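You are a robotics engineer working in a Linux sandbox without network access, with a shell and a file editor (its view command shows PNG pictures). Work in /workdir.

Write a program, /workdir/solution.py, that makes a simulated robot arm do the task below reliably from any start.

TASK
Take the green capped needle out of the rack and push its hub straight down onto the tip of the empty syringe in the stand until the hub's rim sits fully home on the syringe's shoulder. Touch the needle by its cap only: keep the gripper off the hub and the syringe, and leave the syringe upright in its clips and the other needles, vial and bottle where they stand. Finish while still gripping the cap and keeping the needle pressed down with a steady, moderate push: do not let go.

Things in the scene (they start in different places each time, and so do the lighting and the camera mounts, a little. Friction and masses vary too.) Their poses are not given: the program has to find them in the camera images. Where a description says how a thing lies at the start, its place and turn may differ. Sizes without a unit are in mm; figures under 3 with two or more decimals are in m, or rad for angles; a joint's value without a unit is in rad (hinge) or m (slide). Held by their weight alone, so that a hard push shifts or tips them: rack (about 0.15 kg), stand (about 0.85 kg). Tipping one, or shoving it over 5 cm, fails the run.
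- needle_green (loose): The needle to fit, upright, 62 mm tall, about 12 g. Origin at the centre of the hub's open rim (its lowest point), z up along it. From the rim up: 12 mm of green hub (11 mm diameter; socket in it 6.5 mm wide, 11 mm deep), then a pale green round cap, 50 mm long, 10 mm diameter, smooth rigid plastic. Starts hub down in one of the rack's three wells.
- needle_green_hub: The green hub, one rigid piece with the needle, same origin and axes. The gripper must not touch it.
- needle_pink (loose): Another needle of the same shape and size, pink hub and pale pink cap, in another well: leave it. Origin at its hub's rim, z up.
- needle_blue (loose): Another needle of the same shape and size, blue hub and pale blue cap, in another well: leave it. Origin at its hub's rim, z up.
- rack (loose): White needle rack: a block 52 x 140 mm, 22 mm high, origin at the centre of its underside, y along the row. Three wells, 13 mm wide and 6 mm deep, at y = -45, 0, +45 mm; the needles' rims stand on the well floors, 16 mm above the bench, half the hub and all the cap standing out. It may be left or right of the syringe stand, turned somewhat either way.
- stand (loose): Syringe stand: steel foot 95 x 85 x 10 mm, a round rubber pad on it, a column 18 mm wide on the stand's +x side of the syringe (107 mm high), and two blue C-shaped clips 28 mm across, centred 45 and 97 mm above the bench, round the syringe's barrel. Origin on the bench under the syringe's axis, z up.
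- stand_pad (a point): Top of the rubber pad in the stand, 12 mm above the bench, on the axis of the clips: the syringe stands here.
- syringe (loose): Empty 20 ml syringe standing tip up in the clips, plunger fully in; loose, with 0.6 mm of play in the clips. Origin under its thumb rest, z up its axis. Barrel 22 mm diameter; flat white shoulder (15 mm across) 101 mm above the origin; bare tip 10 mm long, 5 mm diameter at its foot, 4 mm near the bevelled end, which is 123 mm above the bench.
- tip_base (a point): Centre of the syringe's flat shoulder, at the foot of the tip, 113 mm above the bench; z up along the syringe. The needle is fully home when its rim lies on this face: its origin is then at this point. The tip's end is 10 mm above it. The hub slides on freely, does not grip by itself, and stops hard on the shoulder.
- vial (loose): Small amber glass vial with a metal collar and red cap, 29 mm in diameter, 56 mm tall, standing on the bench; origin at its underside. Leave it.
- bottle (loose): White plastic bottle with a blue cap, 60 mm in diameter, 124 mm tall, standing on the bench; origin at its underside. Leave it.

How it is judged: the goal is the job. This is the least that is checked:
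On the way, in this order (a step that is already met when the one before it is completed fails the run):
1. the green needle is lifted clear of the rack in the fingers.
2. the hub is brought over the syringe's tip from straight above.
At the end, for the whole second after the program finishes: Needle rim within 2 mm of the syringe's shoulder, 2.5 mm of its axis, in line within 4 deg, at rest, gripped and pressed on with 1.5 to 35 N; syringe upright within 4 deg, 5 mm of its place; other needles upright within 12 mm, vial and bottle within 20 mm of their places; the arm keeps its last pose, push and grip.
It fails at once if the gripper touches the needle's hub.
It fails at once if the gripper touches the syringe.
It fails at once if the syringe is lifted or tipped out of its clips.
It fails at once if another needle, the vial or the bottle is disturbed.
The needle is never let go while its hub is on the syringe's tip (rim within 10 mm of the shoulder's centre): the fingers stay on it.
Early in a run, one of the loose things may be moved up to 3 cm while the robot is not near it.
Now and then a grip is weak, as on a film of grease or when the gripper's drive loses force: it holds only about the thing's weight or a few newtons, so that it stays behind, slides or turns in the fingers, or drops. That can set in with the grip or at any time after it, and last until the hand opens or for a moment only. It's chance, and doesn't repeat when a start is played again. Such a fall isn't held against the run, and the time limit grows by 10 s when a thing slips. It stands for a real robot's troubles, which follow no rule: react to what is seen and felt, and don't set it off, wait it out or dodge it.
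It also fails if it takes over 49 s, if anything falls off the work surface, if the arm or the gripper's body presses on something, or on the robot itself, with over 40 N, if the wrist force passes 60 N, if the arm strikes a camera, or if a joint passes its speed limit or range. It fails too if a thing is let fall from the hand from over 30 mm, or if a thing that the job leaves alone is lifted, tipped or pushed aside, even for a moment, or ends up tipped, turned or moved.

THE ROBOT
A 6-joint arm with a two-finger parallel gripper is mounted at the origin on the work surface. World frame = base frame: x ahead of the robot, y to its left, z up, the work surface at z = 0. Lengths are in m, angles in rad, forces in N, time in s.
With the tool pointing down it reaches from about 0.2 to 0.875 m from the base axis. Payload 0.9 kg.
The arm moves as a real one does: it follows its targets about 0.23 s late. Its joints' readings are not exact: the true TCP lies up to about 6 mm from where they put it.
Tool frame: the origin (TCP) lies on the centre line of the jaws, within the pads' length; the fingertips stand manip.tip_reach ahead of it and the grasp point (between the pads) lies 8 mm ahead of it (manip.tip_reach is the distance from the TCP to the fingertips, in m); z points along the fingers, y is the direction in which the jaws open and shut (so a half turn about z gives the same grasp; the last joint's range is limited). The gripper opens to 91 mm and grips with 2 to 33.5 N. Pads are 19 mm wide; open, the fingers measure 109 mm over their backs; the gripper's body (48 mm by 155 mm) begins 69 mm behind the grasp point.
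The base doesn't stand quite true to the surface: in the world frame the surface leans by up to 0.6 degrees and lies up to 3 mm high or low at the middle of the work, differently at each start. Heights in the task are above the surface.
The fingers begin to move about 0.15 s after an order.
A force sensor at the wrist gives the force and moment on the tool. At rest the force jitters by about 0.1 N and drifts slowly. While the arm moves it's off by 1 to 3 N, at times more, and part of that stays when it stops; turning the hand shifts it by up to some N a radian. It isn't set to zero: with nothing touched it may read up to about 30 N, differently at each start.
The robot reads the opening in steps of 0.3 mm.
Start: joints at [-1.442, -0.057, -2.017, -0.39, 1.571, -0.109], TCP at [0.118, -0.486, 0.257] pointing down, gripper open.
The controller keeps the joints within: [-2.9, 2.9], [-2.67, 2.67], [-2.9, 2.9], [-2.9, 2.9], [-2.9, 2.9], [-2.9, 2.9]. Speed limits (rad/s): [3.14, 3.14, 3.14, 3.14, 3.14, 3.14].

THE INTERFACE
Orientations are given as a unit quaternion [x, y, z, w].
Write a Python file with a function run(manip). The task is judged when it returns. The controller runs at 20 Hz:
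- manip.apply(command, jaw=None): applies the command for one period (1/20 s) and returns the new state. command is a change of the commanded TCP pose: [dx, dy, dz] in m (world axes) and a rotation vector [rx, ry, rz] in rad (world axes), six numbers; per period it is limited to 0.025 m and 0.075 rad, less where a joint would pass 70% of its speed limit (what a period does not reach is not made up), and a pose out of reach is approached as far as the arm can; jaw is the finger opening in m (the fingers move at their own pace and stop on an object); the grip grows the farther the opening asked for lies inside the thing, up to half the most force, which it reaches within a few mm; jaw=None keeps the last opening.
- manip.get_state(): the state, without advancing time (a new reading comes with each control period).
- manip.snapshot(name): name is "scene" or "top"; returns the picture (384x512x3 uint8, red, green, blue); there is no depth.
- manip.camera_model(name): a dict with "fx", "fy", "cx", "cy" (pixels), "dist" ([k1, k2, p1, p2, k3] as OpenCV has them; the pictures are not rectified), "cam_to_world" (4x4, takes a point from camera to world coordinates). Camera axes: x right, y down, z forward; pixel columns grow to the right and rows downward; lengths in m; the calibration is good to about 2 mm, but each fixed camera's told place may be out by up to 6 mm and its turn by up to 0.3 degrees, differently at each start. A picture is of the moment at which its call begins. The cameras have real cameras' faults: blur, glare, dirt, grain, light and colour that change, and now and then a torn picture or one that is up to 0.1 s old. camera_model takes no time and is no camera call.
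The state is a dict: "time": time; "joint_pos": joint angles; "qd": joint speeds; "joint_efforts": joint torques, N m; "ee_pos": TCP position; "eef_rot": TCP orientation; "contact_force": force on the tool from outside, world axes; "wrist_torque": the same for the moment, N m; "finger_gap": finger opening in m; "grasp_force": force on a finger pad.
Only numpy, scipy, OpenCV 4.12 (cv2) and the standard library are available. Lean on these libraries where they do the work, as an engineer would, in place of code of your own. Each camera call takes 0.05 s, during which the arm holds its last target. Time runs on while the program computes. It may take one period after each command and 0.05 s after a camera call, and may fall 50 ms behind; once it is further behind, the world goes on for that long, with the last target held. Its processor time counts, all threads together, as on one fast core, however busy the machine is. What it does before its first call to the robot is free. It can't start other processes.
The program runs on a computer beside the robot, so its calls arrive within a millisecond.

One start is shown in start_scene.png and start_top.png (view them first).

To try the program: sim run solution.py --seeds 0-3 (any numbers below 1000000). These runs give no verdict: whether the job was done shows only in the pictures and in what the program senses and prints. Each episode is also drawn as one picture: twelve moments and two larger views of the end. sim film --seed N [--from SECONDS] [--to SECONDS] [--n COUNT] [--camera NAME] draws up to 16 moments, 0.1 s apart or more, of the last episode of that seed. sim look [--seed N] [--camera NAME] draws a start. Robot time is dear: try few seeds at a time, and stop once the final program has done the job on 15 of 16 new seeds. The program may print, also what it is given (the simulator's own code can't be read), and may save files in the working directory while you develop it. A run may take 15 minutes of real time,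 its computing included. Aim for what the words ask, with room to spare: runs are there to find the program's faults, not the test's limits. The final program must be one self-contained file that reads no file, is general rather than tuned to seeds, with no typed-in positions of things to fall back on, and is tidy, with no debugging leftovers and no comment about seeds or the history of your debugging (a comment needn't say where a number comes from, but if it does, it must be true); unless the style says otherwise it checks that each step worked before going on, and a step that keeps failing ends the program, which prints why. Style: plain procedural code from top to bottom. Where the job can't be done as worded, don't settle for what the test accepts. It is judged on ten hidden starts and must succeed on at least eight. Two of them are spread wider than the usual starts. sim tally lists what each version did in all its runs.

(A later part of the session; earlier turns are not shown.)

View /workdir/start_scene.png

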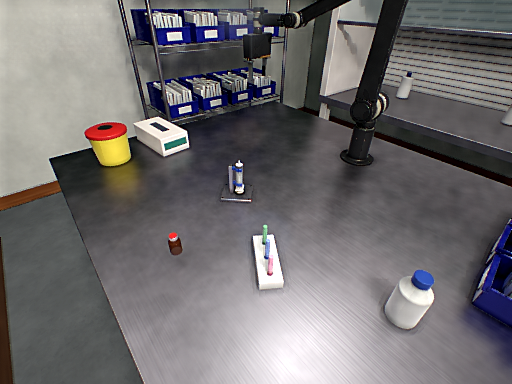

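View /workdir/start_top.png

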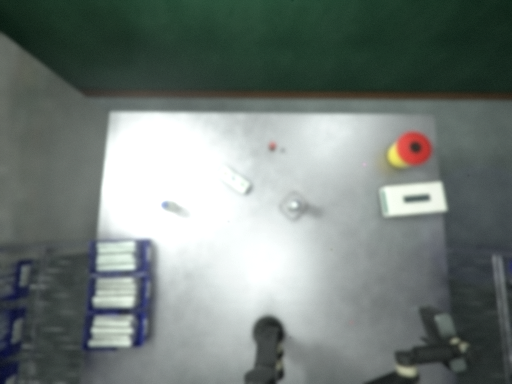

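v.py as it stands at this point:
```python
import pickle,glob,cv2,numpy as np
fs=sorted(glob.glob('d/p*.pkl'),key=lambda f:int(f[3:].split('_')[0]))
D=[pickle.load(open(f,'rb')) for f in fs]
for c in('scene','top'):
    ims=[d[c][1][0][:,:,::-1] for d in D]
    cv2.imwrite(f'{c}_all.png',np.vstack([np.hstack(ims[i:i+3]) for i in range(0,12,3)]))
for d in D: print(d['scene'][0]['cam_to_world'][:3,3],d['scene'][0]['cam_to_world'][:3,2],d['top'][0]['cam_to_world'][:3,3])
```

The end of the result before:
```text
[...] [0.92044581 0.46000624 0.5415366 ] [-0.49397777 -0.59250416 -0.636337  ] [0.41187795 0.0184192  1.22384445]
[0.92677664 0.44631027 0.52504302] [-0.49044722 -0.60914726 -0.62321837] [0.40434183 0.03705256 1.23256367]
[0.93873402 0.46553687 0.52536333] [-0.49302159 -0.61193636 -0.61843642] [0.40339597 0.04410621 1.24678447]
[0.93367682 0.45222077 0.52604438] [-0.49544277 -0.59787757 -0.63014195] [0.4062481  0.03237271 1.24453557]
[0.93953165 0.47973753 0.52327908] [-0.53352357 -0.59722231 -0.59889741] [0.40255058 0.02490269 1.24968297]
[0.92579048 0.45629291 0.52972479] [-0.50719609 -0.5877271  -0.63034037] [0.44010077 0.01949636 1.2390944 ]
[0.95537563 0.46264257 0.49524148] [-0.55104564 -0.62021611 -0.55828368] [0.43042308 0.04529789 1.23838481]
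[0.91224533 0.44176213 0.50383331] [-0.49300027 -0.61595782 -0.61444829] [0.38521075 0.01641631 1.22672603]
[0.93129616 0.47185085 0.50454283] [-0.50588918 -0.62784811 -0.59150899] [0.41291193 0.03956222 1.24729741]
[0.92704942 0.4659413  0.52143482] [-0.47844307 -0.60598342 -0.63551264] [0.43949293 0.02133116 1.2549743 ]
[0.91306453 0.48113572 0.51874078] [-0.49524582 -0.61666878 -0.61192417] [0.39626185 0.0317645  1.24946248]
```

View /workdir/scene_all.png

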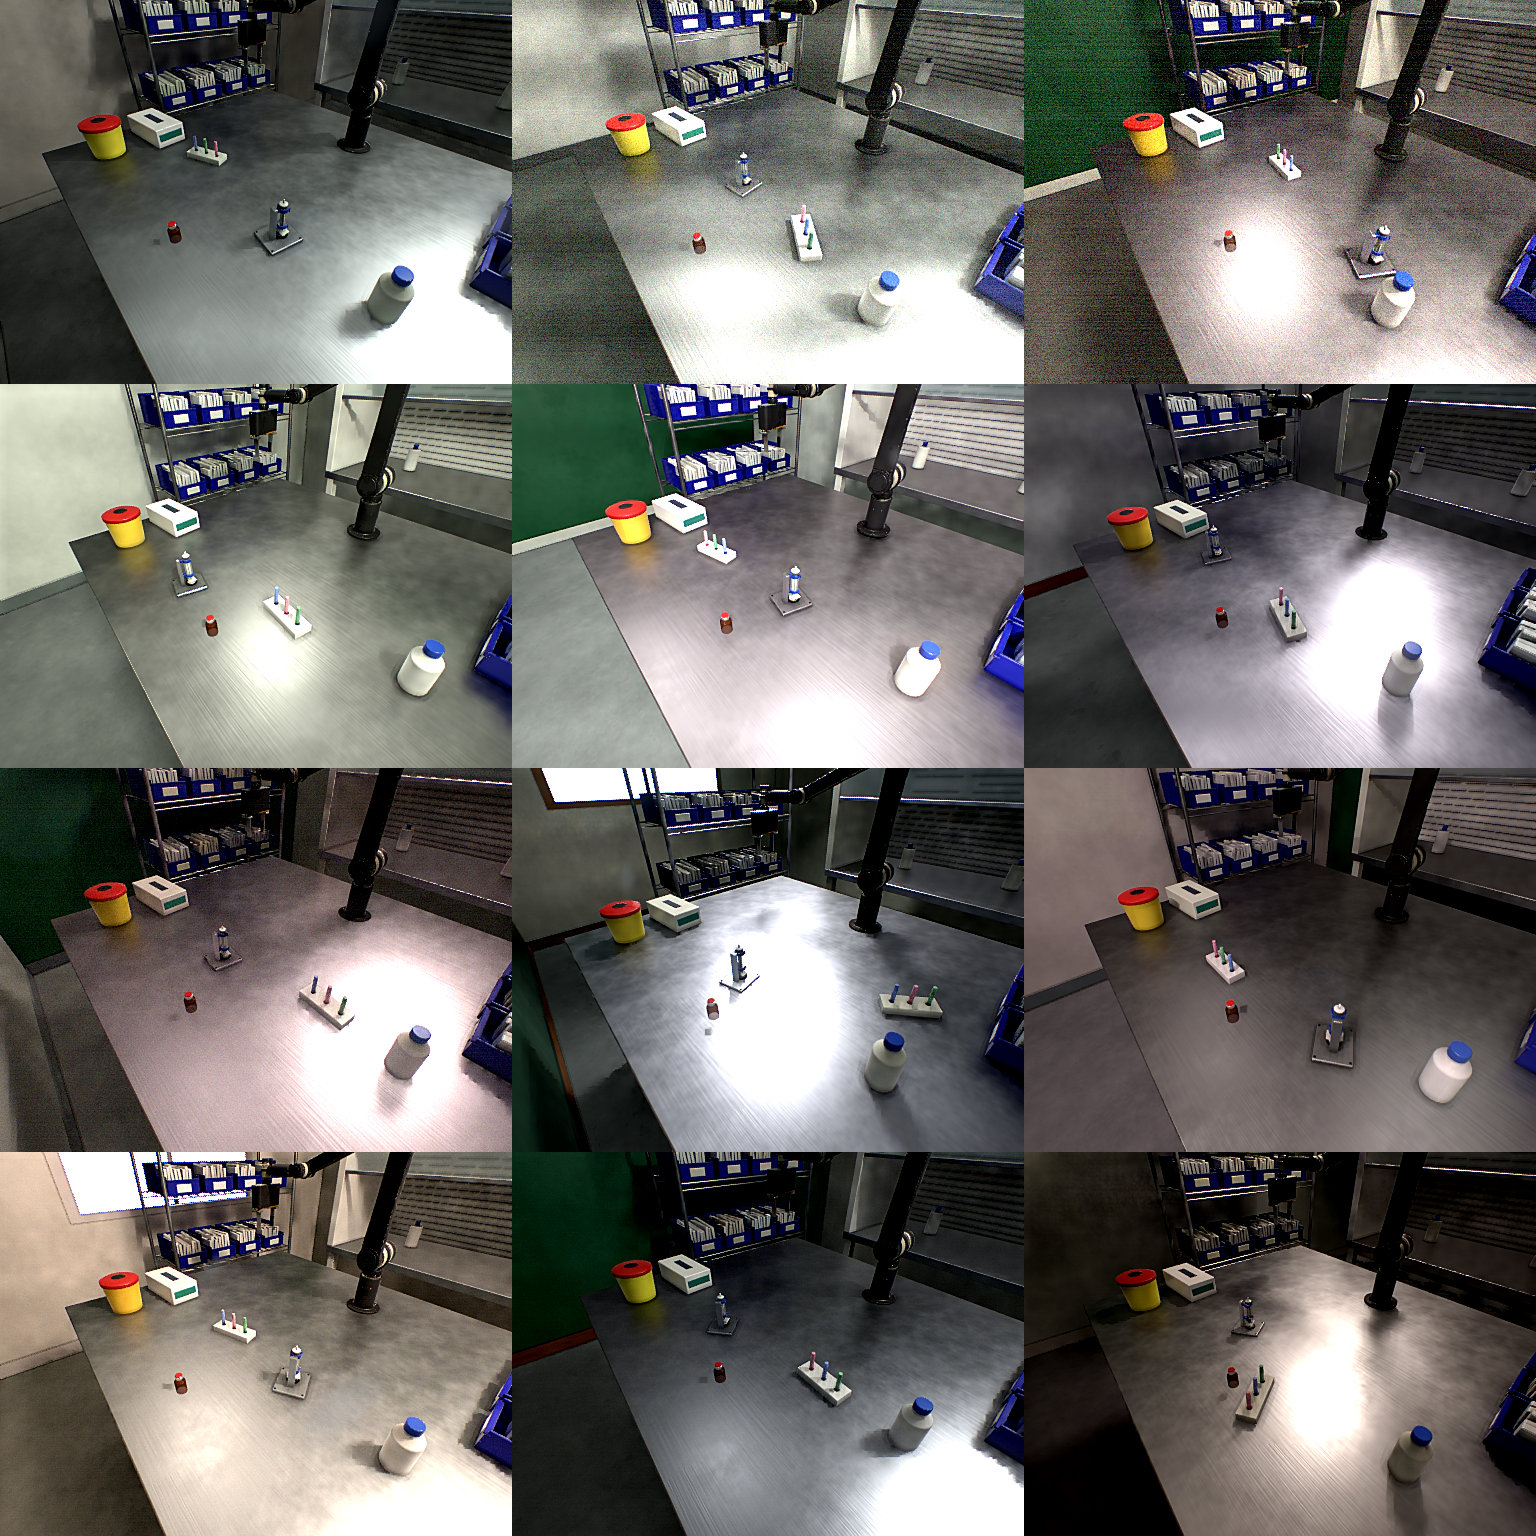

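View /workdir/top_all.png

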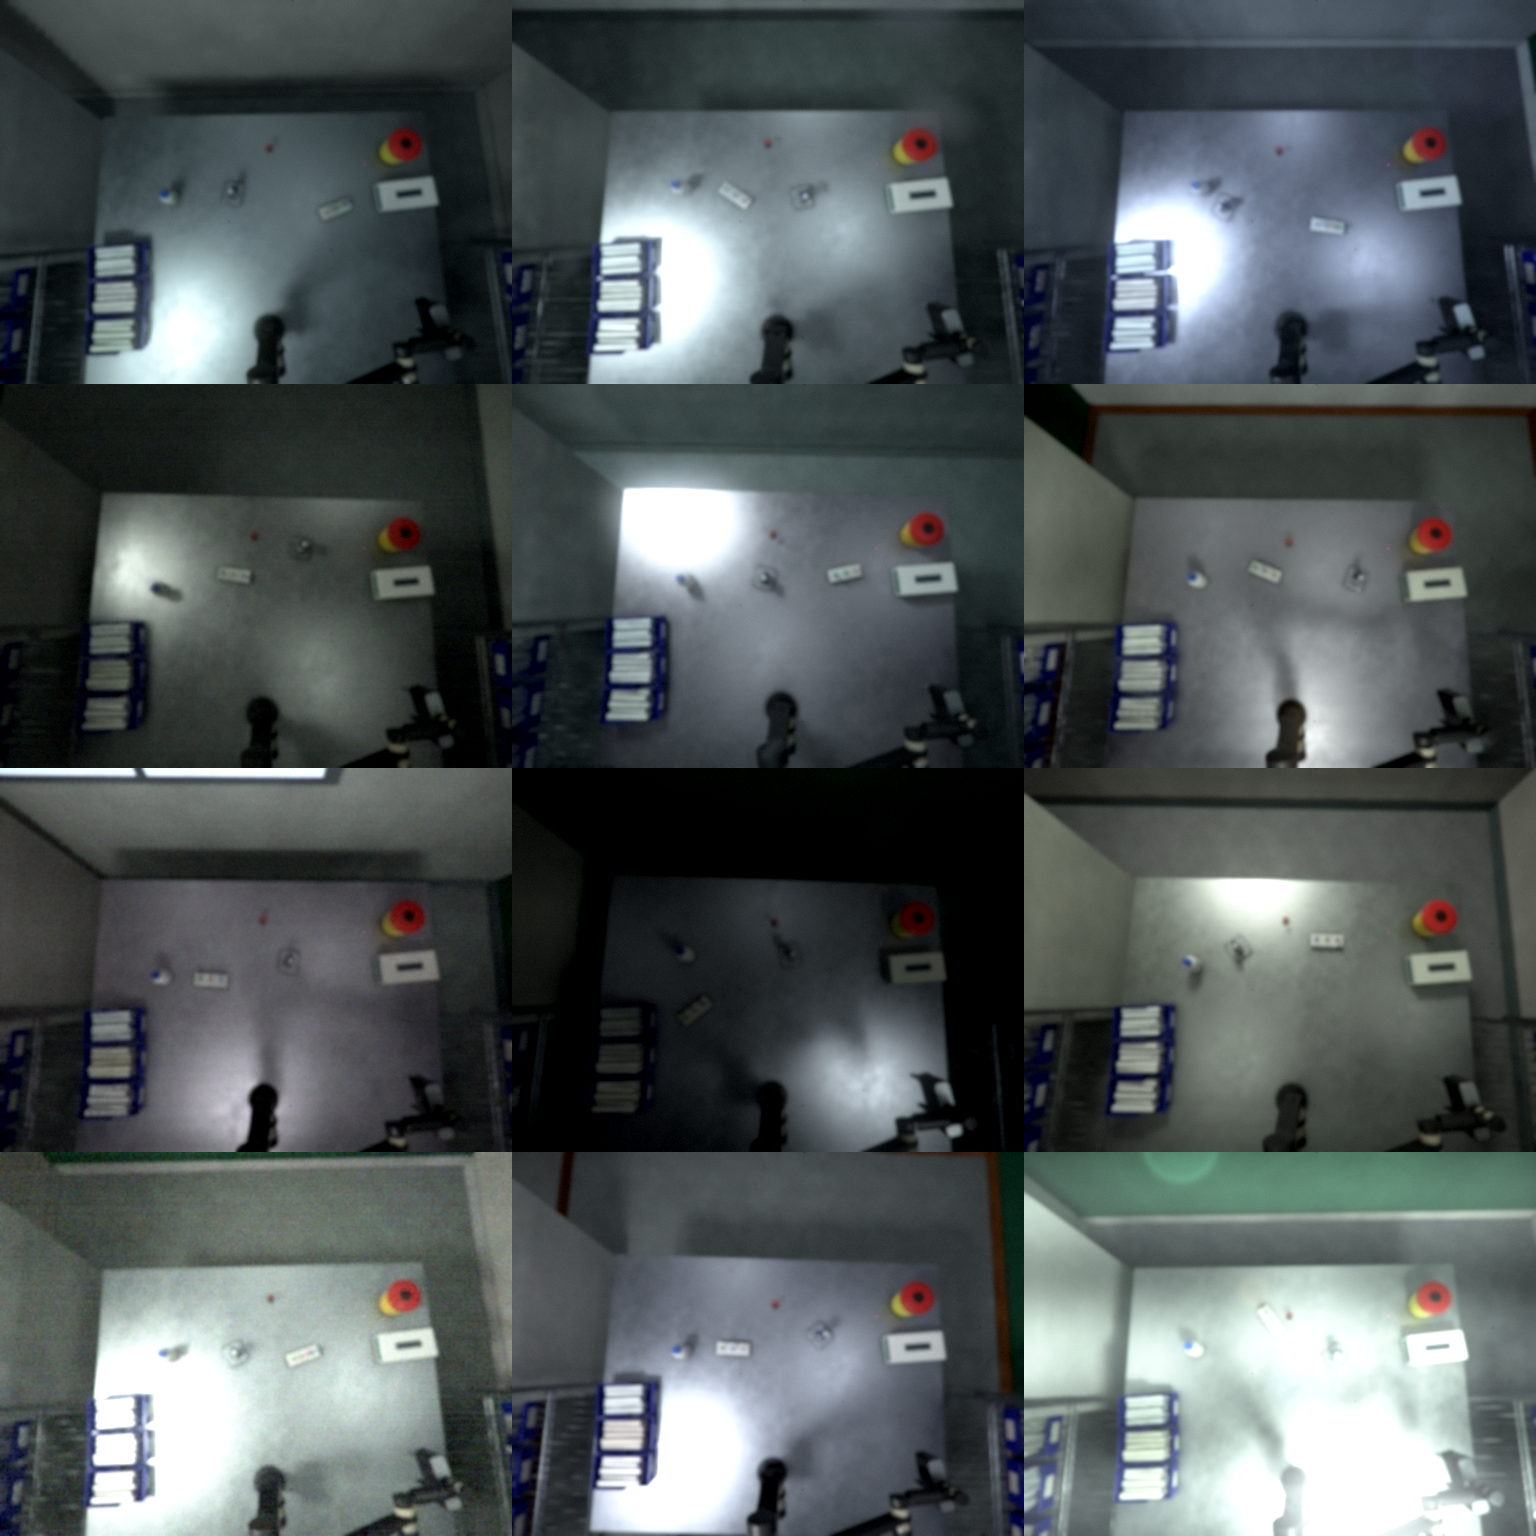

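```bash
cd /workdir; cat >> v.py <<'E'
st=[(280,222),(743,172),(1375,248),(187,572),(793,588),(1214,545),(222,945),(738,965),(1336,1030),(293,1370),(722,1313),(1246,1315)]
rk=[(206,152),(806,232),(1284,162),(287,608),(716,546),(1287,610),(328,1000),(910,1000),(1224,960),(234,1324),(824,1374),(1254,1394)]
for nm,P in(('st',st),('rk',rk)):
    T=[]
    for d,(u,v) in zip(D,P):
        u%=512;v%=384
        im=np.mean(d['scene'][1],0)[v-32:v+32,u-32:u+32,::-1]
        T.append(cv2.resize(im,None,fx=6,fy=6,interpolation=cv2.INTER_NEAREST))
    cv2.imwrite(nm+'.png',np.vstack([np.hstack(T[i:i+4]) for i in range(0,12,4)]))
E
python3 v.py >/dev/null
```

View /workdir/st.png

View /workdir/rk.png

```text
[ WARN:0@0.589] global loadsave.cpp:1063 imwrite_ Unsupported depth image for selected encoder is fallbacked to CV_8U.
```

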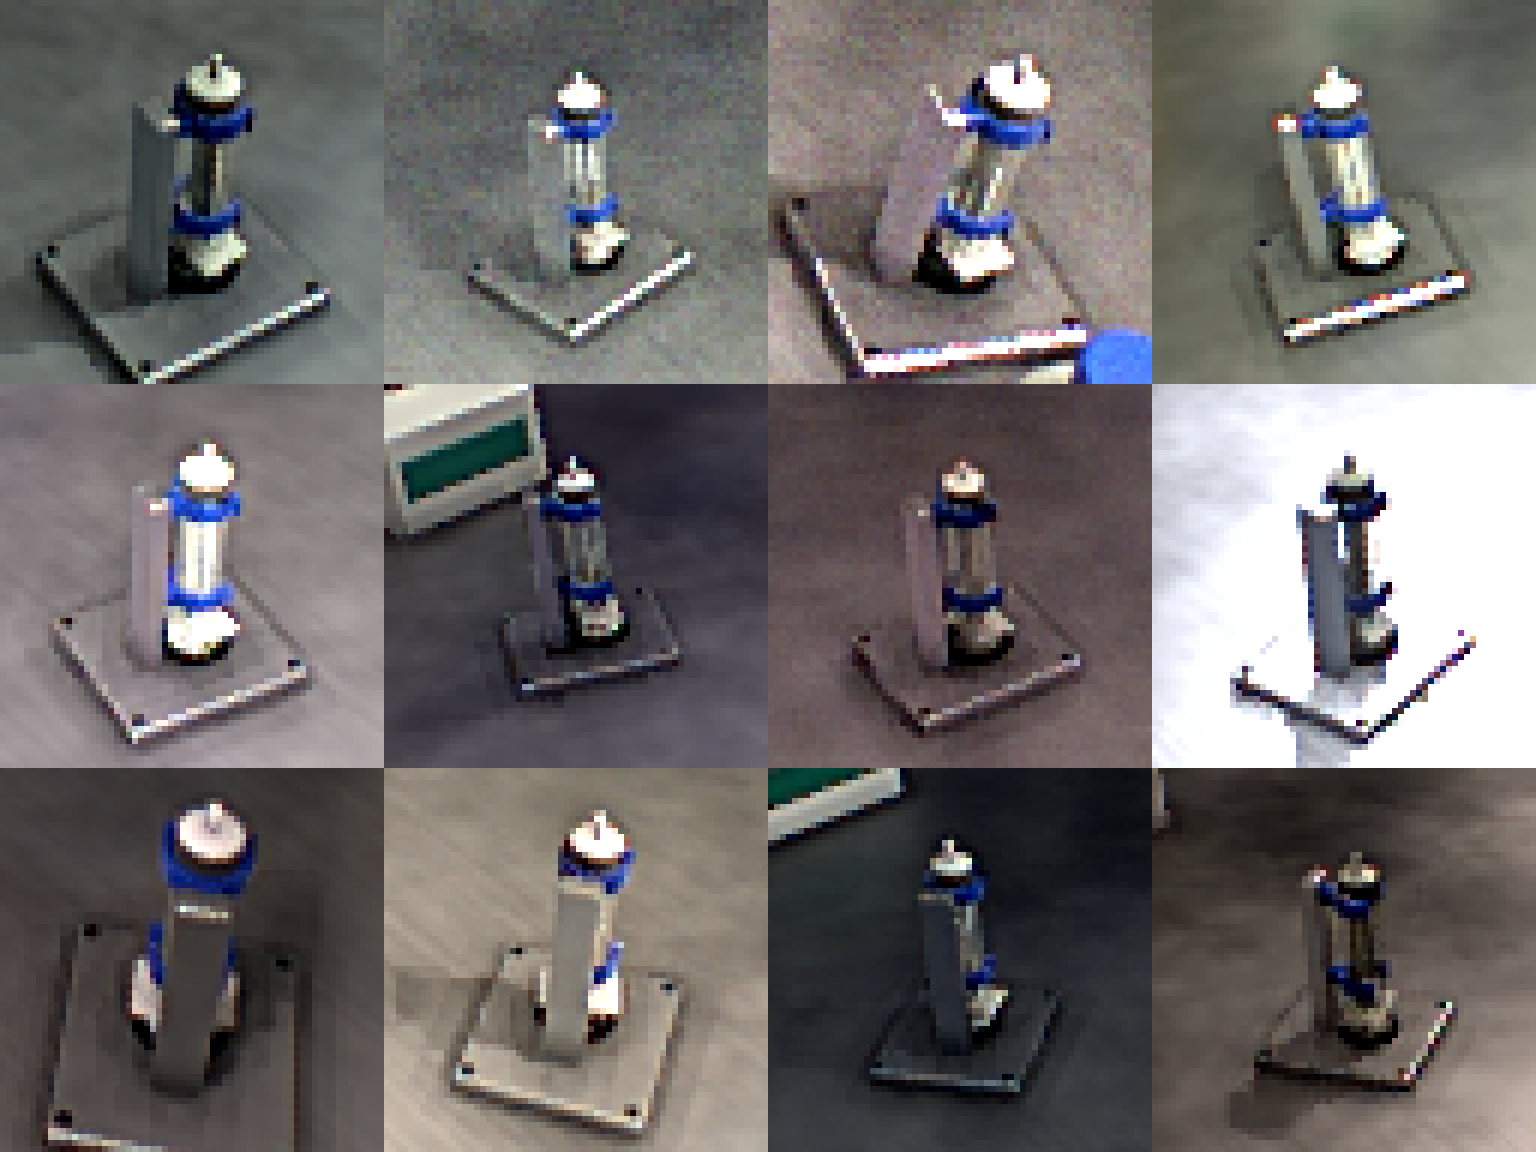

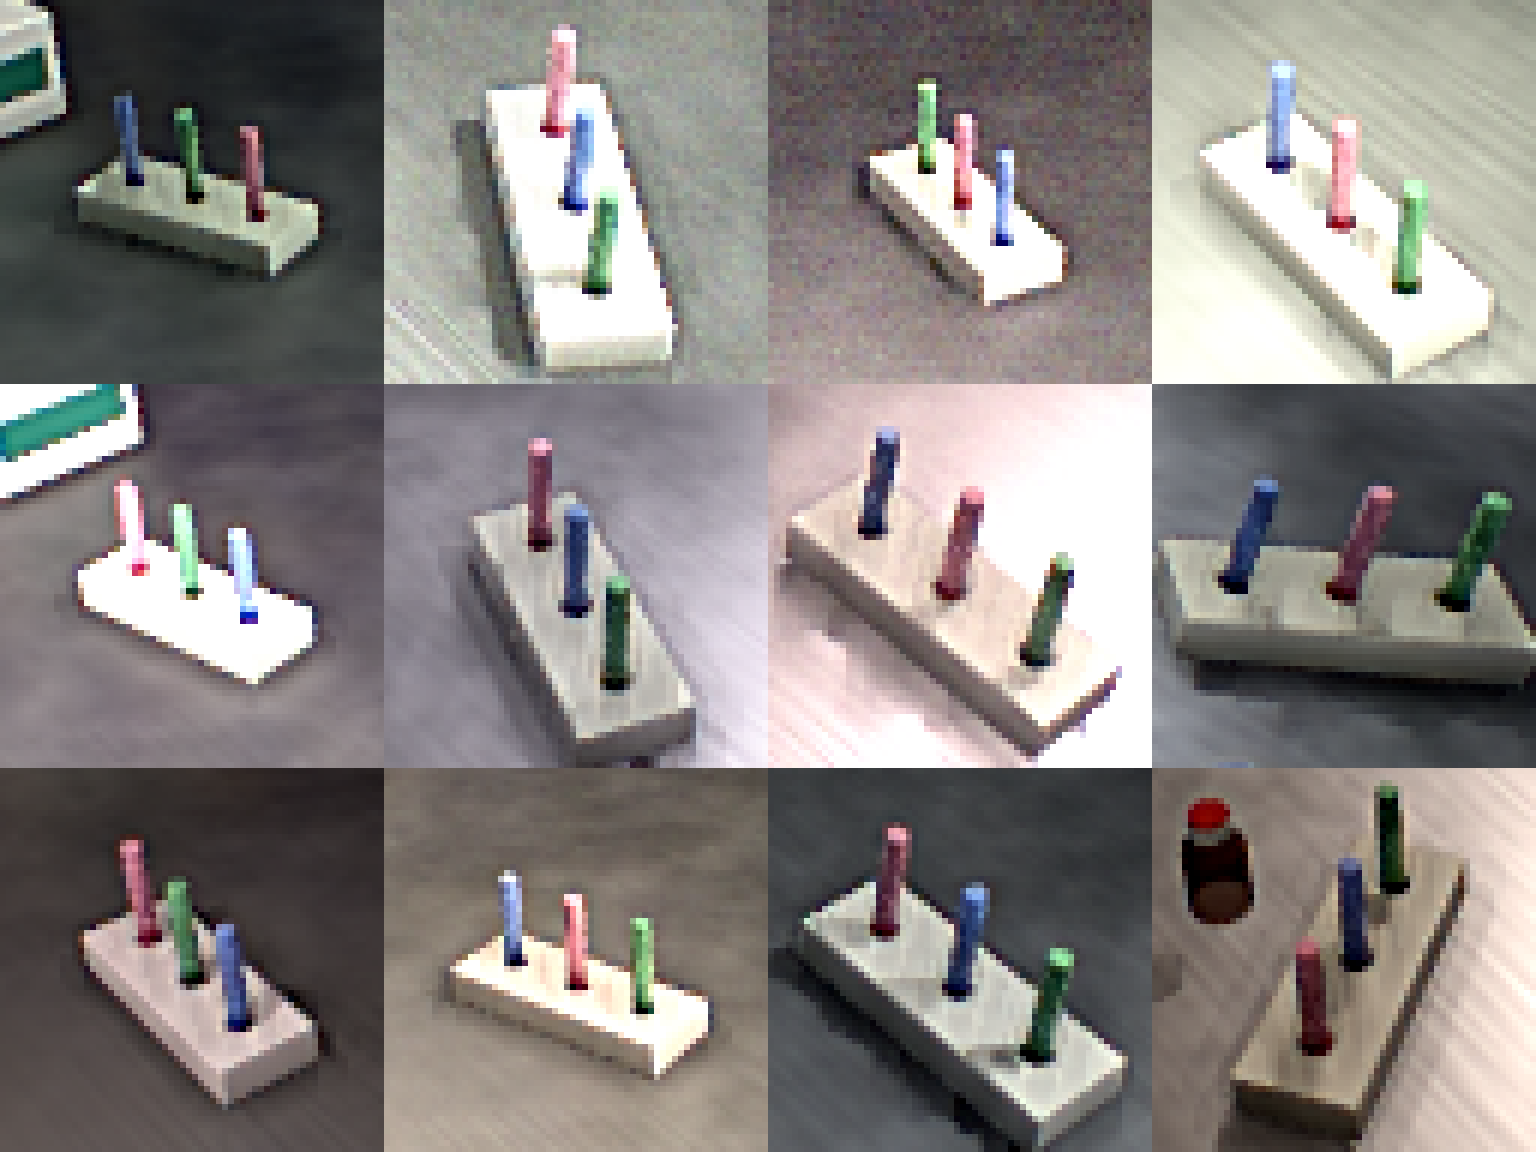

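```bash
cd /workdir; cat > exp1.py <<'E'
import numpy as np, cv2, pickle, time, os
from scipy.spatial.transform import Rotation as Rot
def run(m):
    log=[]; shots=[]
    s=m.get_state(); C={'p':s['ee_pos'].copy(),'R':Rot.from_quat(s['eef_rot'])}
    def step(dp=np.zeros(3),dr=np.zeros(3),jaw=None):
        s=m.apply(np.r_[dp,dr],jaw); C['p']=C['p']+dp; C['R']=Rot.from_rotvec(dr)*C['R']
        log.append(dict(s,cmd=C['p'].copy())); return s
    def down(a): # a: heading of jaw axis
        y=np.array([np.cos(a),np.sin(a),0]); z=np.array([0,0,-1.]); return Rot.from_matrix(np.c_[np.cross(y,z),y,z])
    def move(p,a,jaw=None,v=.3,wait=10):
        d=np.array(p)-C['p']; r=(down(a)*C['R'].inv()).as_rotvec()
        n=int(max(np.linalg.norm(d)/v*20*1.5,np.linalg.norm(r)/.045*1.5,5))
        t=np.linspace(0,1,n+1); w=np.diff(3*t*t-2*t**3)
        for k in w: step(d*k,r*k,jaw)
        for _ in range(wait): step(jaw=jaw)
    def shot(n=4):
        shots.append((m.get_state(),[m.snapshot('scene') for _ in range(n)]))
    print(C['R'].as_matrix())
    shot()
    cam=m.camera_model('scene')['cam_to_world'][:3,3]
    def lat(p): return np.arctan2(cam[1]-p[1],cam[0]-p[0])-np.pi/2-np.pi
    a0=np.arctan2(*C['R'].as_matrix()[1::-1,1]); print(a0)
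    p=[.38,-.1,.2]
    A=lambda p:lat(p)
    move(p,A(p),.04); shot()
    p=[.36,0,.03]; move(p,A(p),.04); shot()
    f0=np.mean([step()['contact_force'] for _ in range(8)],0)
    for i in range(80):
        s=step(np.array([0,0,-.0005]))
        if s['contact_force'][2]-f0[2]>4: break
    for _ in range(15): step()
    shot()
    for i in range(14):
        step(np.array([0,0,.0005]))
        for _ in range(3): step()
    move([.36,0,.2],A(p),wait=0)
    p=[.70,.22,.24]
    move(p,A(p),.04); shot()
    move(p,A(p),.0); shot()
    move(p,A(p),.09,wait=14); shot()
    move(p,A(p)+np.pi/4,.04); shot()
    move(p,A(p)+np.pi/2,.04); shot()
    for d in ([.001,0,0],[.001,0,0],[-.001,0,0],[-.001,0,0],[0,.001,0],[0,-.001,0]):
        step(np.array(d))
        for _ in range(12): step()
    pickle.dump((m.camera_model('scene'),log,shots),open('/workdir/d/e1.pkl','wb'))
E
sim run exp1.py --seeds 4 --film; ls pics
```

```text
seed 4: ran (24.85 s)
  peaks (forces smoothed over 0.04 s; joint_speed as a share of its limit): {'wrist_N': 33.86, 'joint_speed': 0.45}
  printed:
    [[ 0.23426806 -0.97216404 -0.00394348]
     [-0.97214088 -0.23429111  0.00705618]
     [-0.00778368  0.00218058 -0.99996733]]
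    -2.9051027668693177
seed 4 drawn, picture: /workdir/pics/film_13_4.png
1 run
film_13_4.png
look_1.png
```

View /workdir/pics/film_13_4.png

```bash
cd /workdir; cat > a1.py <<'E'
import pickle,numpy as np,cv2
np.set_printoptions(precision=2,suppress=True,linewidth=200)
cam,log,shots=pickle.load(open('d/e1.pkl','rb'))
for i,s in enumerate(log):
    if 55<i<260 and (i%2==0 or 135<i<175) or i>400 and i%3==0: print(i,'%.2f'%s['time'],s['cmd']*1e3,(s['ee_pos']-s['cmd'])*1e3,s['contact_force'],s['wrist_torque']*100,'%.1f'%(s['finger_gap']*1e3))
T=np.linalg.inv(cam['cam_to_world']);K=np.array([[cam['fx'],0,cam['cx']],[0,cam['fy'],cam['cy']],[0,0,1]])
o=[]
for s,ims in shots[1:]:
    uv=cv2.projectPoints(s['ee_pos'][None],cv2.Rodrigues(T[:3,:3])[0],T[:3,3],K,cam['dist'])[0][0,0]
    u,v=np.round(uv).astype(int);print(uv,s['finger_gap'])
    im=np.mean(ims,0)[v-52:v+24,u-38:u+38,::-1]
    im=cv2.resize((255*(im/255)**.7).astype(np.uint8),None,fx=5,fy=5,interpolation=0);cv2.circle(im,(192,262),2,(0,0,255));o.append(im)
cv2.imwrite('g.png',np.vstack([np.hstack(o[:4]),np.hstack(o[4:8])]))
E
python3 a1.py
```

View /workdir/g.png

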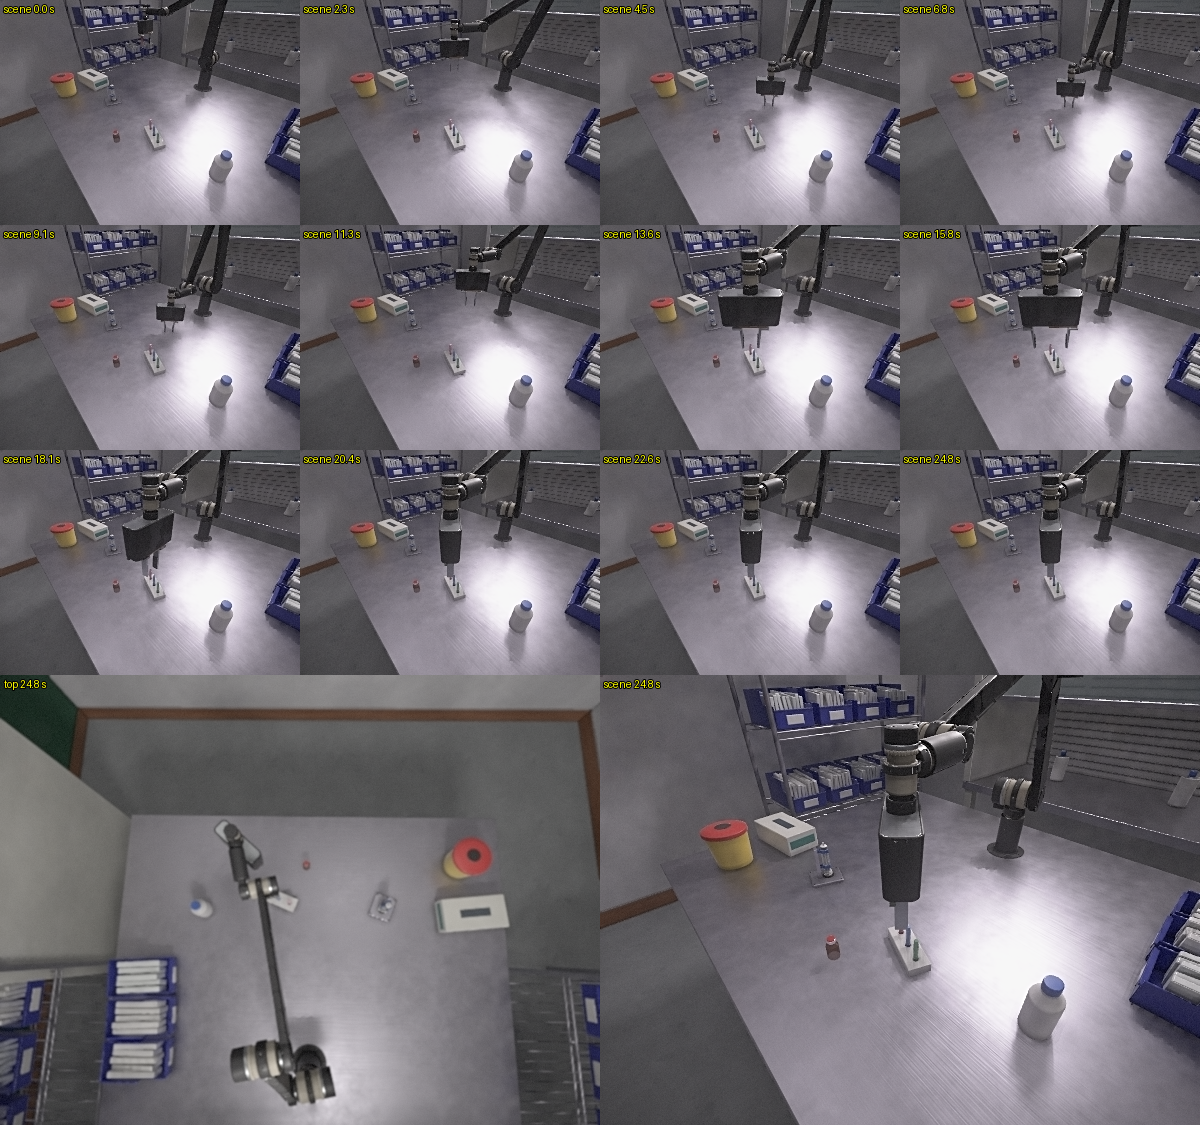

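```text
56 3.25 [379.84 -99.2  198.64] [ 1.51 -1.92  4.18] [-8.21  2.81 -2.22] [ 5.83 24.89  9.06] 40.1
58 3.35 [378.66 -93.31 188.62] [ 3.02 -7.87 14.26] [-7.78  3.1  -1.91] [ 7.14 25.17  9.88] 40.1
60 3.45 [376.57 -82.87 170.88] [  5.04 -18.41  29.49] [-7.13  0.67 -1.36] [-7.16 29.49 10.26] 40.1
62 3.55 [373.86 -69.28 147.78] [  6.79 -25.8   42.37] [-7.83  2.23 -1.4 ] [ 4.72 24.34  9.66] 40.1
64 3.65 [370.79 -53.94 121.7 ] [  8.51 -31.73  52.21] [-8.95  3.69 -4.42] [ 6.54 24.47  9.04] 40.1
66 3.75 [367.65 -38.26  95.04] [  9.86 -35.14  57.56] [-7.76  2.35 -1.31] [ 5.96 23.69  9.38] 40.1
68 3.85 [364.72 -23.62  70.15] [ 10.55 -35.62  57.95] [-8.92  2.46 -1.03] [ 7.87 25.08  8.93] 40.1
70 3.95 [362.29 -11.43  49.43] [ 10.41 -32.71  53.32] [-9.55  2.43 -3.3 ] [ 6.94 24.66 10.08] 40.1
72 4.05 [360.62  -3.09  35.25] [  9.44 -25.15  43.7 ] [-8.67  4.92 -5.06] [23.37 21.73  9.95] 40.1
74 4.15 [360.   0.  30.] [  6.98 -16.47  29.06] [-9.21  1.5  -3.08] [ 9.13 25.88  9.74] 40.1
76 4.25 [360.   0.  30.] [ 4.39 -8.21 15.31] [-8.34  2.77 -4.53] [ 8.83 24.6   9.27] 40.1
78 4.35 [360.   0.  30.] [ 3.   -3.84  8.26] [-8.14  3.08 -3.27] [ 9.08 24.82  9.75] 40.1
80 4.45 [360.   0.  30.] [ 2.43 -1.98  5.27] [-8.03  2.81 -2.37] [ 8.43 25.37  9.51] 40.1
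82 4.55 [360.   0.  30.] [ 2.1  -1.37  4.03] [-7.85  3.39 -2.69] [ 7.33 25.12  9.32] 40.1
84 4.65 [360.   0.  30.] [ 1.87 -1.19  3.48] [-7.66  3.14 -2.27] [ 7.27 25.22  9.31] 40.1
86 4.95 [360.   0.  30.] [ 1.52 -1.15  2.98] [-7.85  3.2  -2.11] [ 8.96 24.82  9.65] 40.1
88 5.05 [360.   0.  30.] [ 1.48 -1.14  2.93] [-7.74  3.13 -2.29] [ 8.78 24.   10.37] 40.1
90 5.15 [360.   0.  30.] [ 1.45 -1.13  2.9 ] [-7.88  3.35 -2.16] [ 8.05 24.05 10.09] 40.1
92 5.25 [360.   0.  30.] [ 1.43 -1.12  2.88] [-7.77  3.17 -2.25] [ 7.28 23.81  9.46] 40.1
94 5.35 [360.   0.  29.] [ 1.43 -1.11  3.86] [-7.89  3.03 -2.16] [ 8.92 23.94 10.1 ] 40.1
96 5.45 [360.   0.  28.] [ 1.46 -1.11  4.54] [-8.01  3.18 -2.48] [ 8.25 24.    9.4 ] 40.1
98 5.55 [360.   0.  27.] [ 1.42 -1.1   4.83] [-7.84  3.12 -2.22] [ 7.29 24.19 10.09] 40.1
100 5.65 [360.   0.  26.] [ 1.4  -1.1   4.95] [-7.71  3.33 -2.31] [ 6.89 24.52  9.6 ] 40.1
102 5.75 [360.   0.  25.] [ 1.4 -1.1  5. ] [-7.64  3.15 -2.01] [ 8.16 24.46 10.24] 40.1
104 5.85 [360.   0.  24.] [ 1.4  -1.09  5.02] [-8.25  3.01 -2.26] [ 7.9  24.7   9.63] 40.1
106 5.95 [360.   0.  23.] [ 1.4  -1.11  5.03] [-8.2   2.88 -2.35] [ 6.68 24.49  9.01] 40.1
108 6.05 [360.   0.  22.] [ 1.41 -1.11  5.04] [-7.62  3.25 -2.47] [ 7.73 25.05  8.54] 40.1
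110 6.15 [360.   0.  21.] [ 1.41 -1.11  5.05] [-7.73  3.08 -2.69] [ 7.38 23.94  9.68] 40.1
112 6.25 [360.   0.  20.] [ 1.44 -1.12  5.12] [-11.7    3.65   4.54] [ 19.85 100.28   8.05] 40.1
114 6.35 [360.   0.  20.] [ 1.49 -1.09  5.  ] [-20.16   3.74  20.58] [ 48.66 273.36   7.85] 40.1
116 6.45 [360.   0.  20.] [ 1.54 -1.07  4.96] [-23.27   3.77  27.62] [ 62.92 357.21  18.64] 40.1
118 6.55 [360.   0.  20.] [ 1.56 -1.06  4.96] [-23.38   3.52  27.88] [ 65.51 364.35  26.32] 40.1
120 6.65 [360.   0.  20.] [ 1.57 -1.05  4.97] [-23.48   3.54  28.03] [ 65.46 366.66  27.45] 40.1
122 6.75 [360.   0.  20.] [ 1.57 -1.05  4.97] [-23.51   3.52  27.84] [ 65.58 366.58  28.38] 40.1
124 6.85 [360.   0.  20.] [ 1.56 -1.05  4.97] [-23.59   3.55  28.01] [ 66.11 368.97  27.69] 40.1
126 6.95 [360.   0.  20.] [ 1.57 -1.05  4.97] [-23.45   3.48  28.  ] [ 65.7  367.5   28.86] 40.1
128 7.25 [360.    0.   20.5] [ 1.57 -1.05  4.47] [-23.51   3.47  28.  ] [ 66.86 368.37  28.8 ] 40.1
130 7.35 [360.    0.   20.5] [ 1.57 -1.05  4.47] [-23.51   3.45  27.97] [ 66.22 366.24  30.41] 40.1
132 7.45 [360.   0.  21.] [ 1.56 -1.05  3.97] [-23.4    3.37  27.83] [ 65.83 363.68  28.63] 40.1
134 7.55 [360.   0.  21.] [ 1.55 -1.05  3.98] [-21.43   3.23  26.58] [ 60.38 325.99  27.44] 40.1
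136 7.65 [360.    0.   21.5] [ 1.53 -1.05  3.51] [-18.52   3.09  22.59] [ 49.59 266.92  25.35] 40.1
137 7.70 [360.    0.   21.5] [ 1.53 -1.05  3.52] [-17.61   2.99  21.05] [ 46.05 250.43  24.99] 40.1
138 7.75 [360.    0.   21.5] [ 1.53 -1.05  3.54] [-16.37   2.9   18.42] [ 42.78 221.3   23.45] 40.1
139 7.80 [360.    0.   21.5] [ 1.52 -1.04  3.55] [-15.44   2.99  16.82] [ 38.15 203.2   21.83] 40.1
140 7.85 [360.   0.  22.] [ 1.52 -1.05  3.05] [-14.91   2.94  15.82] [ 35.43 191.34  22.76] 40.1
141 7.90 [360.   0.  22.] [ 1.52 -1.04  3.06] [-14.03   3.11  14.26] [ 33.41 173.85  21.55] 40.1
142 7.95 [360.   0.  22.] [ 1.51 -1.04  3.08] [-13.01   3.24  11.81] [ 28.34 146.24  18.24] 40.1
143 8.00 [360.   0.  22.] [ 1.5  -1.04  3.09] [-12.22   3.07  10.21] [ 25.21 128.41  17.08] 40.1
144 8.05 [360.    0.   22.5] [ 1.5  -1.04  2.6 ] [-11.45   2.93   9.15] [ 23.24 115.95  15.85] 40.1
145 8.10 [360.    0.   22.5] [ 1.49 -1.04  2.61] [-10.94   2.79   7.71] [ 21.85 100.95  14.48] 40.1
146 8.15 [360.    0.   22.5] [ 1.48 -1.04  2.63] [-9.77  2.71  5.5 ] [16.81 73.36 13.09] 40.1
147 8.20 [360.    0.   22.5] [ 1.47 -1.04  2.64] [-8.81  2.8   3.73] [13.24 55.92 12.4 ] 40.1
148 8.25 [360.   0.  23.] [ 1.46 -1.05  2.14] [-8.33  3.02  3.  ] [12.   44.41 12.35] 40.1
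149 8.30 [360.   0.  23.] [ 1.45 -1.05  2.16] [-7.71  3.18  1.72] [ 9.52 30.   11.6 ] 40.1
150 8.35 [360.   0.  23.] [ 1.42 -1.06  2.18] [-6.85  3.23 -0.3 ] [7.04 6.97 9.33] 40.1
151 8.40 [360.   0.  23.] [ 1.33 -1.07  2.19] [-6.87  3.22 -1.12] [ 5.83  2.55 10.6 ] 40.1
152 8.45 [360.    0.   23.5] [ 1.18 -1.05  1.69] [-7.11  3.19 -1.22] [ 4.64  5.95 10.27] 40.1
153 8.50 [360.    0.   23.5] [ 1.04 -1.04  1.71] [-7.64  3.14 -1.69] [ 5.72 12.37 10.11] 40.1
154 8.55 [360.    0.   23.5] [ 0.86 -1.01  1.74] [-7.88  3.11 -2.33] [ 7.21 21.64  8.27] 40.1
155 8.60 [360.    0.   23.5] [ 0.79 -0.99  1.85] [-7.89  2.85 -2.59] [ 8.35 24.12 10.43] 40.1
156 8.65 [360.   0.  24.] [ 0.82 -0.99  1.52] [-7.63  2.92 -2.34] [ 7.24 23.89 10.18] 40.1
157 8.70 [360.   0.  24.] [ 0.84 -1.    1.69] [-7.66  3.01 -2.44] [ 6.8  24.18  8.48] 40.1
158 8.75 [360.   0.  24.] [ 0.85 -1.    1.9 ] [-7.78  3.07 -2.55] [ 6.55 23.97  9.02] 40.1
159 8.80 [360.   0.  24.] [ 0.87 -1.    2.1 ] [-7.58  3.01 -2.21] [ 5.99 25.55  9.62] 40.1
160 8.85 [360.    0.   24.5] [ 0.89 -1.01  1.76] [-7.96  2.99 -2.33] [ 6.69 24.65  8.06] 40.1
161 8.90 [360.    0.   24.5] [ 0.89 -1.01  1.89] [-7.72  3.04 -2.27] [ 6.36 24.95  8.41] 40.1
162 8.95 [360.    0.   24.5] [ 0.89 -1.    2.06] [-7.67  2.94 -2.13] [ 6.95 23.9   9.81] 40.1
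163 9.00 [360.    0.   24.5] [ 0.89 -1.01  2.22] [-7.76  2.75 -2.4 ] [ 6.01 24.66  9.31] 40.1
164 9.05 [360.   0.  25.] [ 0.95 -1.02  1.88] [-8.2   2.97 -2.07] [ 5.09 23.88  9.52] 40.1
165 9.10 [360.   0.  25.] [ 1.03 -1.03  2.03] [-7.72  2.78 -1.99] [ 7.32 24.54  9.22] 40.1
166 9.15 [360.   0.  25.] [ 1.11 -1.04  2.22] [-7.78  2.99 -1.91] [ 7.42 23.39  9.81] 40.1
167 9.20 [360.   0.  25.] [ 1.19 -1.05  2.41] [-8.06  3.14 -1.87] [ 6.85 24.55  9.73] 40.1
168 9.25 [360.    0.   25.5] [ 1.25 -1.06  2.05] [-7.76  2.88 -2.14] [ 6.39 24.9   8.92] 40.1
169 9.30 [360.    0.   25.5] [ 1.28 -1.07  2.17] [-7.84  2.94 -2.19] [ 7.34 24.23  8.54] 40.1
170 9.35 [360.    0.   25.5] [ 1.3  -1.07  2.33] [-8.1   2.95 -1.9 ] [ 8.02 24.15  9.71] 40.1
171 9.40 [360.    0.   25.5] [ 1.34 -1.07  2.49] [-8.03  3.   -2.2 ] [ 6.27 24.72  9.7 ] 40.1
172 9.45 [360.   0.  26.] [ 1.37 -1.08  2.11] [-7.9   2.95 -2.05] [ 6.8  24.79  8.27] 40.1
173 9.50 [360.   0.  26.] [ 1.37 -1.08  2.21] [-7.94  2.84 -2.12] [ 6.36 24.04  8.77] 40.1
174 9.55 [360.   0.  26.] [ 1.37 -1.08  2.36] [-7.76  2.96 -1.85] [ 7.92 22.91  9.57] 40.1
176 9.65 [360.    0.   26.5] [ 1.4  -1.08  2.13] [-7.85  2.74 -1.99] [ 7.92 24.2   8.79] 40.1
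178 9.75 [360.    0.   26.5] [ 1.39 -1.08  2.37] [-7.82  2.91 -1.99] [ 7.26 24.23  8.84] 40.1
180 9.85 [360.   0.  27.] [ 1.41 -1.09  2.14] [-7.84  2.6  -2.2 ] [ 7.15 24.07  8.97] 40.1
182 9.95 [360.   0.  27.] [ 1.39 -1.08  2.37] [-7.87  2.57 -2.28] [ 6.46 22.79  9.03] 40.1
184 10.05 [360.     0.    28.73] [ 1.41 -1.09  0.91] [-8.23  2.91 -2.28] [ 7.28 24.12  9.28] 40.1
186 10.15 [360.     0.    41.26] [  1.23  -1.15 -11.  ] [-8.3   3.02 -2.56] [ 7.26 23.32  9.51] 40.1
188 10.25 [360.     0.    63.09] [  0.9   -2.24 -28.21] [-7.25  4.22 -3.2 ] [ 6.62 25.23  9.23] 40.1
190 10.35 [360.     0.    90.84] [  1.1   -2.48 -44.12] [-8.09  3.5  -4.49] [ 7.32 24.4  10.19] 40.1
192 10.45 [360.     0.   121.12] [  1.99  -1.91 -55.25] [-7.77  3.64 -3.41] [ 7.11 25.04  9.12] 40.1
194 10.55 [360.     0.   150.56] [  3.01  -2.16 -59.98] [-9.15  2.98 -2.56] [ 7.19 22.94  9.72] 40.1
196 10.65 [360.     0.   175.77] [  3.83  -2.18 -57.57] [-8.9   1.79 -2.59] [ 6.71 22.74 10.77] 40.1
198 10.75 [360.     0.   193.38] [  4.12  -1.91 -47.64] [-7.38  0.44 -3.62] [ 6.65 25.26  9.48] 40.1
200 10.85 [360.   0. 200.] [  3.85  -1.42 -30.14] [-7.84  3.56 -2.25] [ 7.06 24.95 10.29] 40.1
202 10.95 [362.46   1.6  200.29] [  0.78  -2.99 -13.08] [-6.81  3.1  -1.24] [ 6.94 24.54  9.3 ] 40.1
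204 11.05 [369.52   6.16 201.12] [-6.44 -7.46 -4.79] [-8.55  4.15 -1.31] [ 7.06 25.57  9.4 ] 40.1
206 11.15 [380.65  13.37 202.43] [-15.05 -13.23  -1.71] [-7.9   2.76 -1.75] [ 6.78 27.94  9.28] 40.1
208 11.25 [395.36  22.88 204.16] [-23.35 -18.62  -0.84] [-8.55  2.82 -2.5 ] [ 5.99 26.01  8.53] 40.1
210 11.35 [413.12  34.38 206.25] [-31.03 -23.16  -1.22] [-9.58  2.85 -3.19] [ 6.33 26.05  9.27] 40.1
212 11.45 [433.44  47.52 208.64] [-37.59 -27.51  -1.56] [-7.3   4.38 -2.92] [ 6.61 25.38  8.83] 40.1
214 11.55 [455.79  61.99 211.27] [-43.08 -31.28  -1.89] [-8.69  3.98 -2.79] [ 5.25 27.37  9.76] 40.1
216 11.65 [479.68  77.44 214.08] [-47.46 -34.37  -2.16] [-7.47  3.61 -2.68] [ 6.26 25.68  8.6 ] 40.1
218 11.75 [504.58  93.56 217.01] [-50.68 -36.69  -2.34] [-7.25  4.34 -3.24] [ 6.22 25.62  9.16] 40.1
220 11.85 [530. 110. 220.] [-52.45 -38.23  -2.21] [-8.58  1.29 -1.47] [ 5.2  25.92 10.  ] 40.1
222 11.95 [555.41 126.45 222.99] [-53.4  -38.97  -2.26] [-8.41  2.01  0.46] [ 6.86 25.71  9.32] 40.1
224 12.05 [580.32 142.56 225.92] [-53.24 -38.88  -2.25] [-8.76  1.51 -2.27] [ 6.02 25.03  9.48] 40.1
226 12.15 [604.21 158.02 228.73] [-52.   -37.7   -2.15] [-8.83  2.26 -1.37] [ 6.41 24.21  9.09] 40.1
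228 12.25 [626.56 172.48 231.36] [-49.73 -35.33  -1.97] [-7.25  5.05 -3.13] [ 8.29 24.25 10.05] 40.1
230 12.35 [646.88 185.63 233.75] [-46.33 -32.78  -1.69] [-6.01  2.33 -0.66] [ 7.47 23.3  10.51] 40.1
232 12.45 [664.64 197.12 235.84] [-41.86 -29.4   -1.32] [-7.86  2.3  -2.2 ] [ 6.09 23.3   8.71] 40.1
234 12.55 [679.35 206.64 237.57] [-36.41 -24.98  -0.83] [-7.16  1.96 -2.94] [ 7.41 23.18 10.28] 40.1
236 12.65 [690.48 213.84 238.88] [-29.95 -19.66  -0.24] [-6.76  3.39 -2.03] [ 6.98 23.42  9.01] 40.1
238 12.75 [697.53 218.41 239.71] [-22.17 -14.44   0.49] [-9.72  3.22 -1.6 ] [ 6.64 23.46  9.63] 40.1
240 12.85 [700. 220. 240.] [-13.3   -8.47   1.35] [-8.18  3.03 -2.41] [ 6.79 22.1   9.62] 40.1
242 12.95 [700. 220. 240.] [-5.92 -3.49  2.06] [-8.14  2.39 -2.11] [ 7.39 23.26 10.06] 40.1
244 13.05 [700. 220. 240.] [-2.02 -1.4   2.44] [-8.28  2.89 -1.7 ] [ 7.64 24.5  10.19] 40.1
246 13.15 [700. 220. 240.] [-0.16 -0.9   2.69] [-8.17  2.56 -2.43] [ 6.63 24.55  9.76] 40.1
248 13.25 [700. 220. 240.] [ 0.68 -0.84  2.83] [-8.19  2.92 -2.02] [ 7.08 22.92  9.26] 40.1
250 13.35 [700. 220. 240.] [ 1.04 -0.83  2.88] [-8.43  2.84 -1.84] [ 6.66 24.97  9.77] 40.1
252 13.65 [700. 220. 240.] [ 1.31 -0.87  2.88] [-8.16  2.79 -2.11] [ 7.04 25.32  9.42] 40.1
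254 13.75 [700. 220. 240.] [ 1.32 -0.88  2.87] [-8.13  2.66 -2.15] [ 6.76 24.31 10.  ] 36.7
256 13.85 [700. 220. 240.] [ 1.34 -0.89  2.87] [-8.14  2.81 -2.12] [ 7.45 24.44  9.93] 23.8
258 13.95 [700. 220. 240.] [ 1.34 -0.89  2.87] [-8.18  2.88 -2.05] [ 6.58 25.66  8.68] 9.3
402 21.95 [700. 220. 240.] [ 1.71 -1.5   2.86] [-6.57 -1.76 -1.8 ] [-4.44 17.68  2.77] 40.1
405 22.10 [700. 220. 240.] [ 1.59 -1.53  2.88] [-6.28 -1.7  -1.92] [-3.75 17.57  2.83] 40.1
408 22.25 [700. 220. 240.] [ 1.51 -1.39  2.87] [-6.14 -1.41 -2.06] [-4.15 17.05  1.63] 40.1
411 22.40 [700. 221. 240.] [ 1.43 -2.14  2.87] [-6.04 -1.6  -1.88] [-4.37 17.29  2.01] 40.1
414 22.55 [700. 221. 240.] [ 1.26 -1.6   2.87] [-6.19 -1.72 -2.13] [-5.24 16.93  2.55] 40.1
417 22.70 [700. 221. 240.] [ 1.11 -1.12  2.86] [-6.32 -1.79 -2.12] [-5.24 16.6   1.76] 40.1
420 22.85 [700. 221. 240.] [ 1.06 -0.97  2.87] [-6.41 -1.74 -2.26] [-5.53 16.54  2.44] 40.1
423 23.00 [700. 220. 240.] [1.06 0.03 2.87] [-6.21 -1.72 -2.28] [-4.23 16.72  2.87] 40.1
426 23.15 [700. 220. 240.] [1.06 0.03 2.87] [-6.25 -1.9  -2.06] [-4.88 17.56  2.47] 40.1
429 23.30 [700. 220. 240.] [ 1.14 -0.22  2.87] [-6.38 -1.7  -2.09] [-4.45 17.83  3.52] 40.1
432 23.45 [700. 220. 240.] [ 1.27 -0.65  2.87] [-6.35 -1.99 -2.03] [-5.44 17.88  3.51] 40.1
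[264.52 120.81] 0.040051
[288.03 175.73] 0.040051
[287.94 177.81] 0.040051
[258.   199.06] 0.040051
[257.85 199.13] 0.000331
[257.73 199.08] 0.090032
[257.49 199.3 ] 0.040051
[257.96 199.17] 0.040051
```

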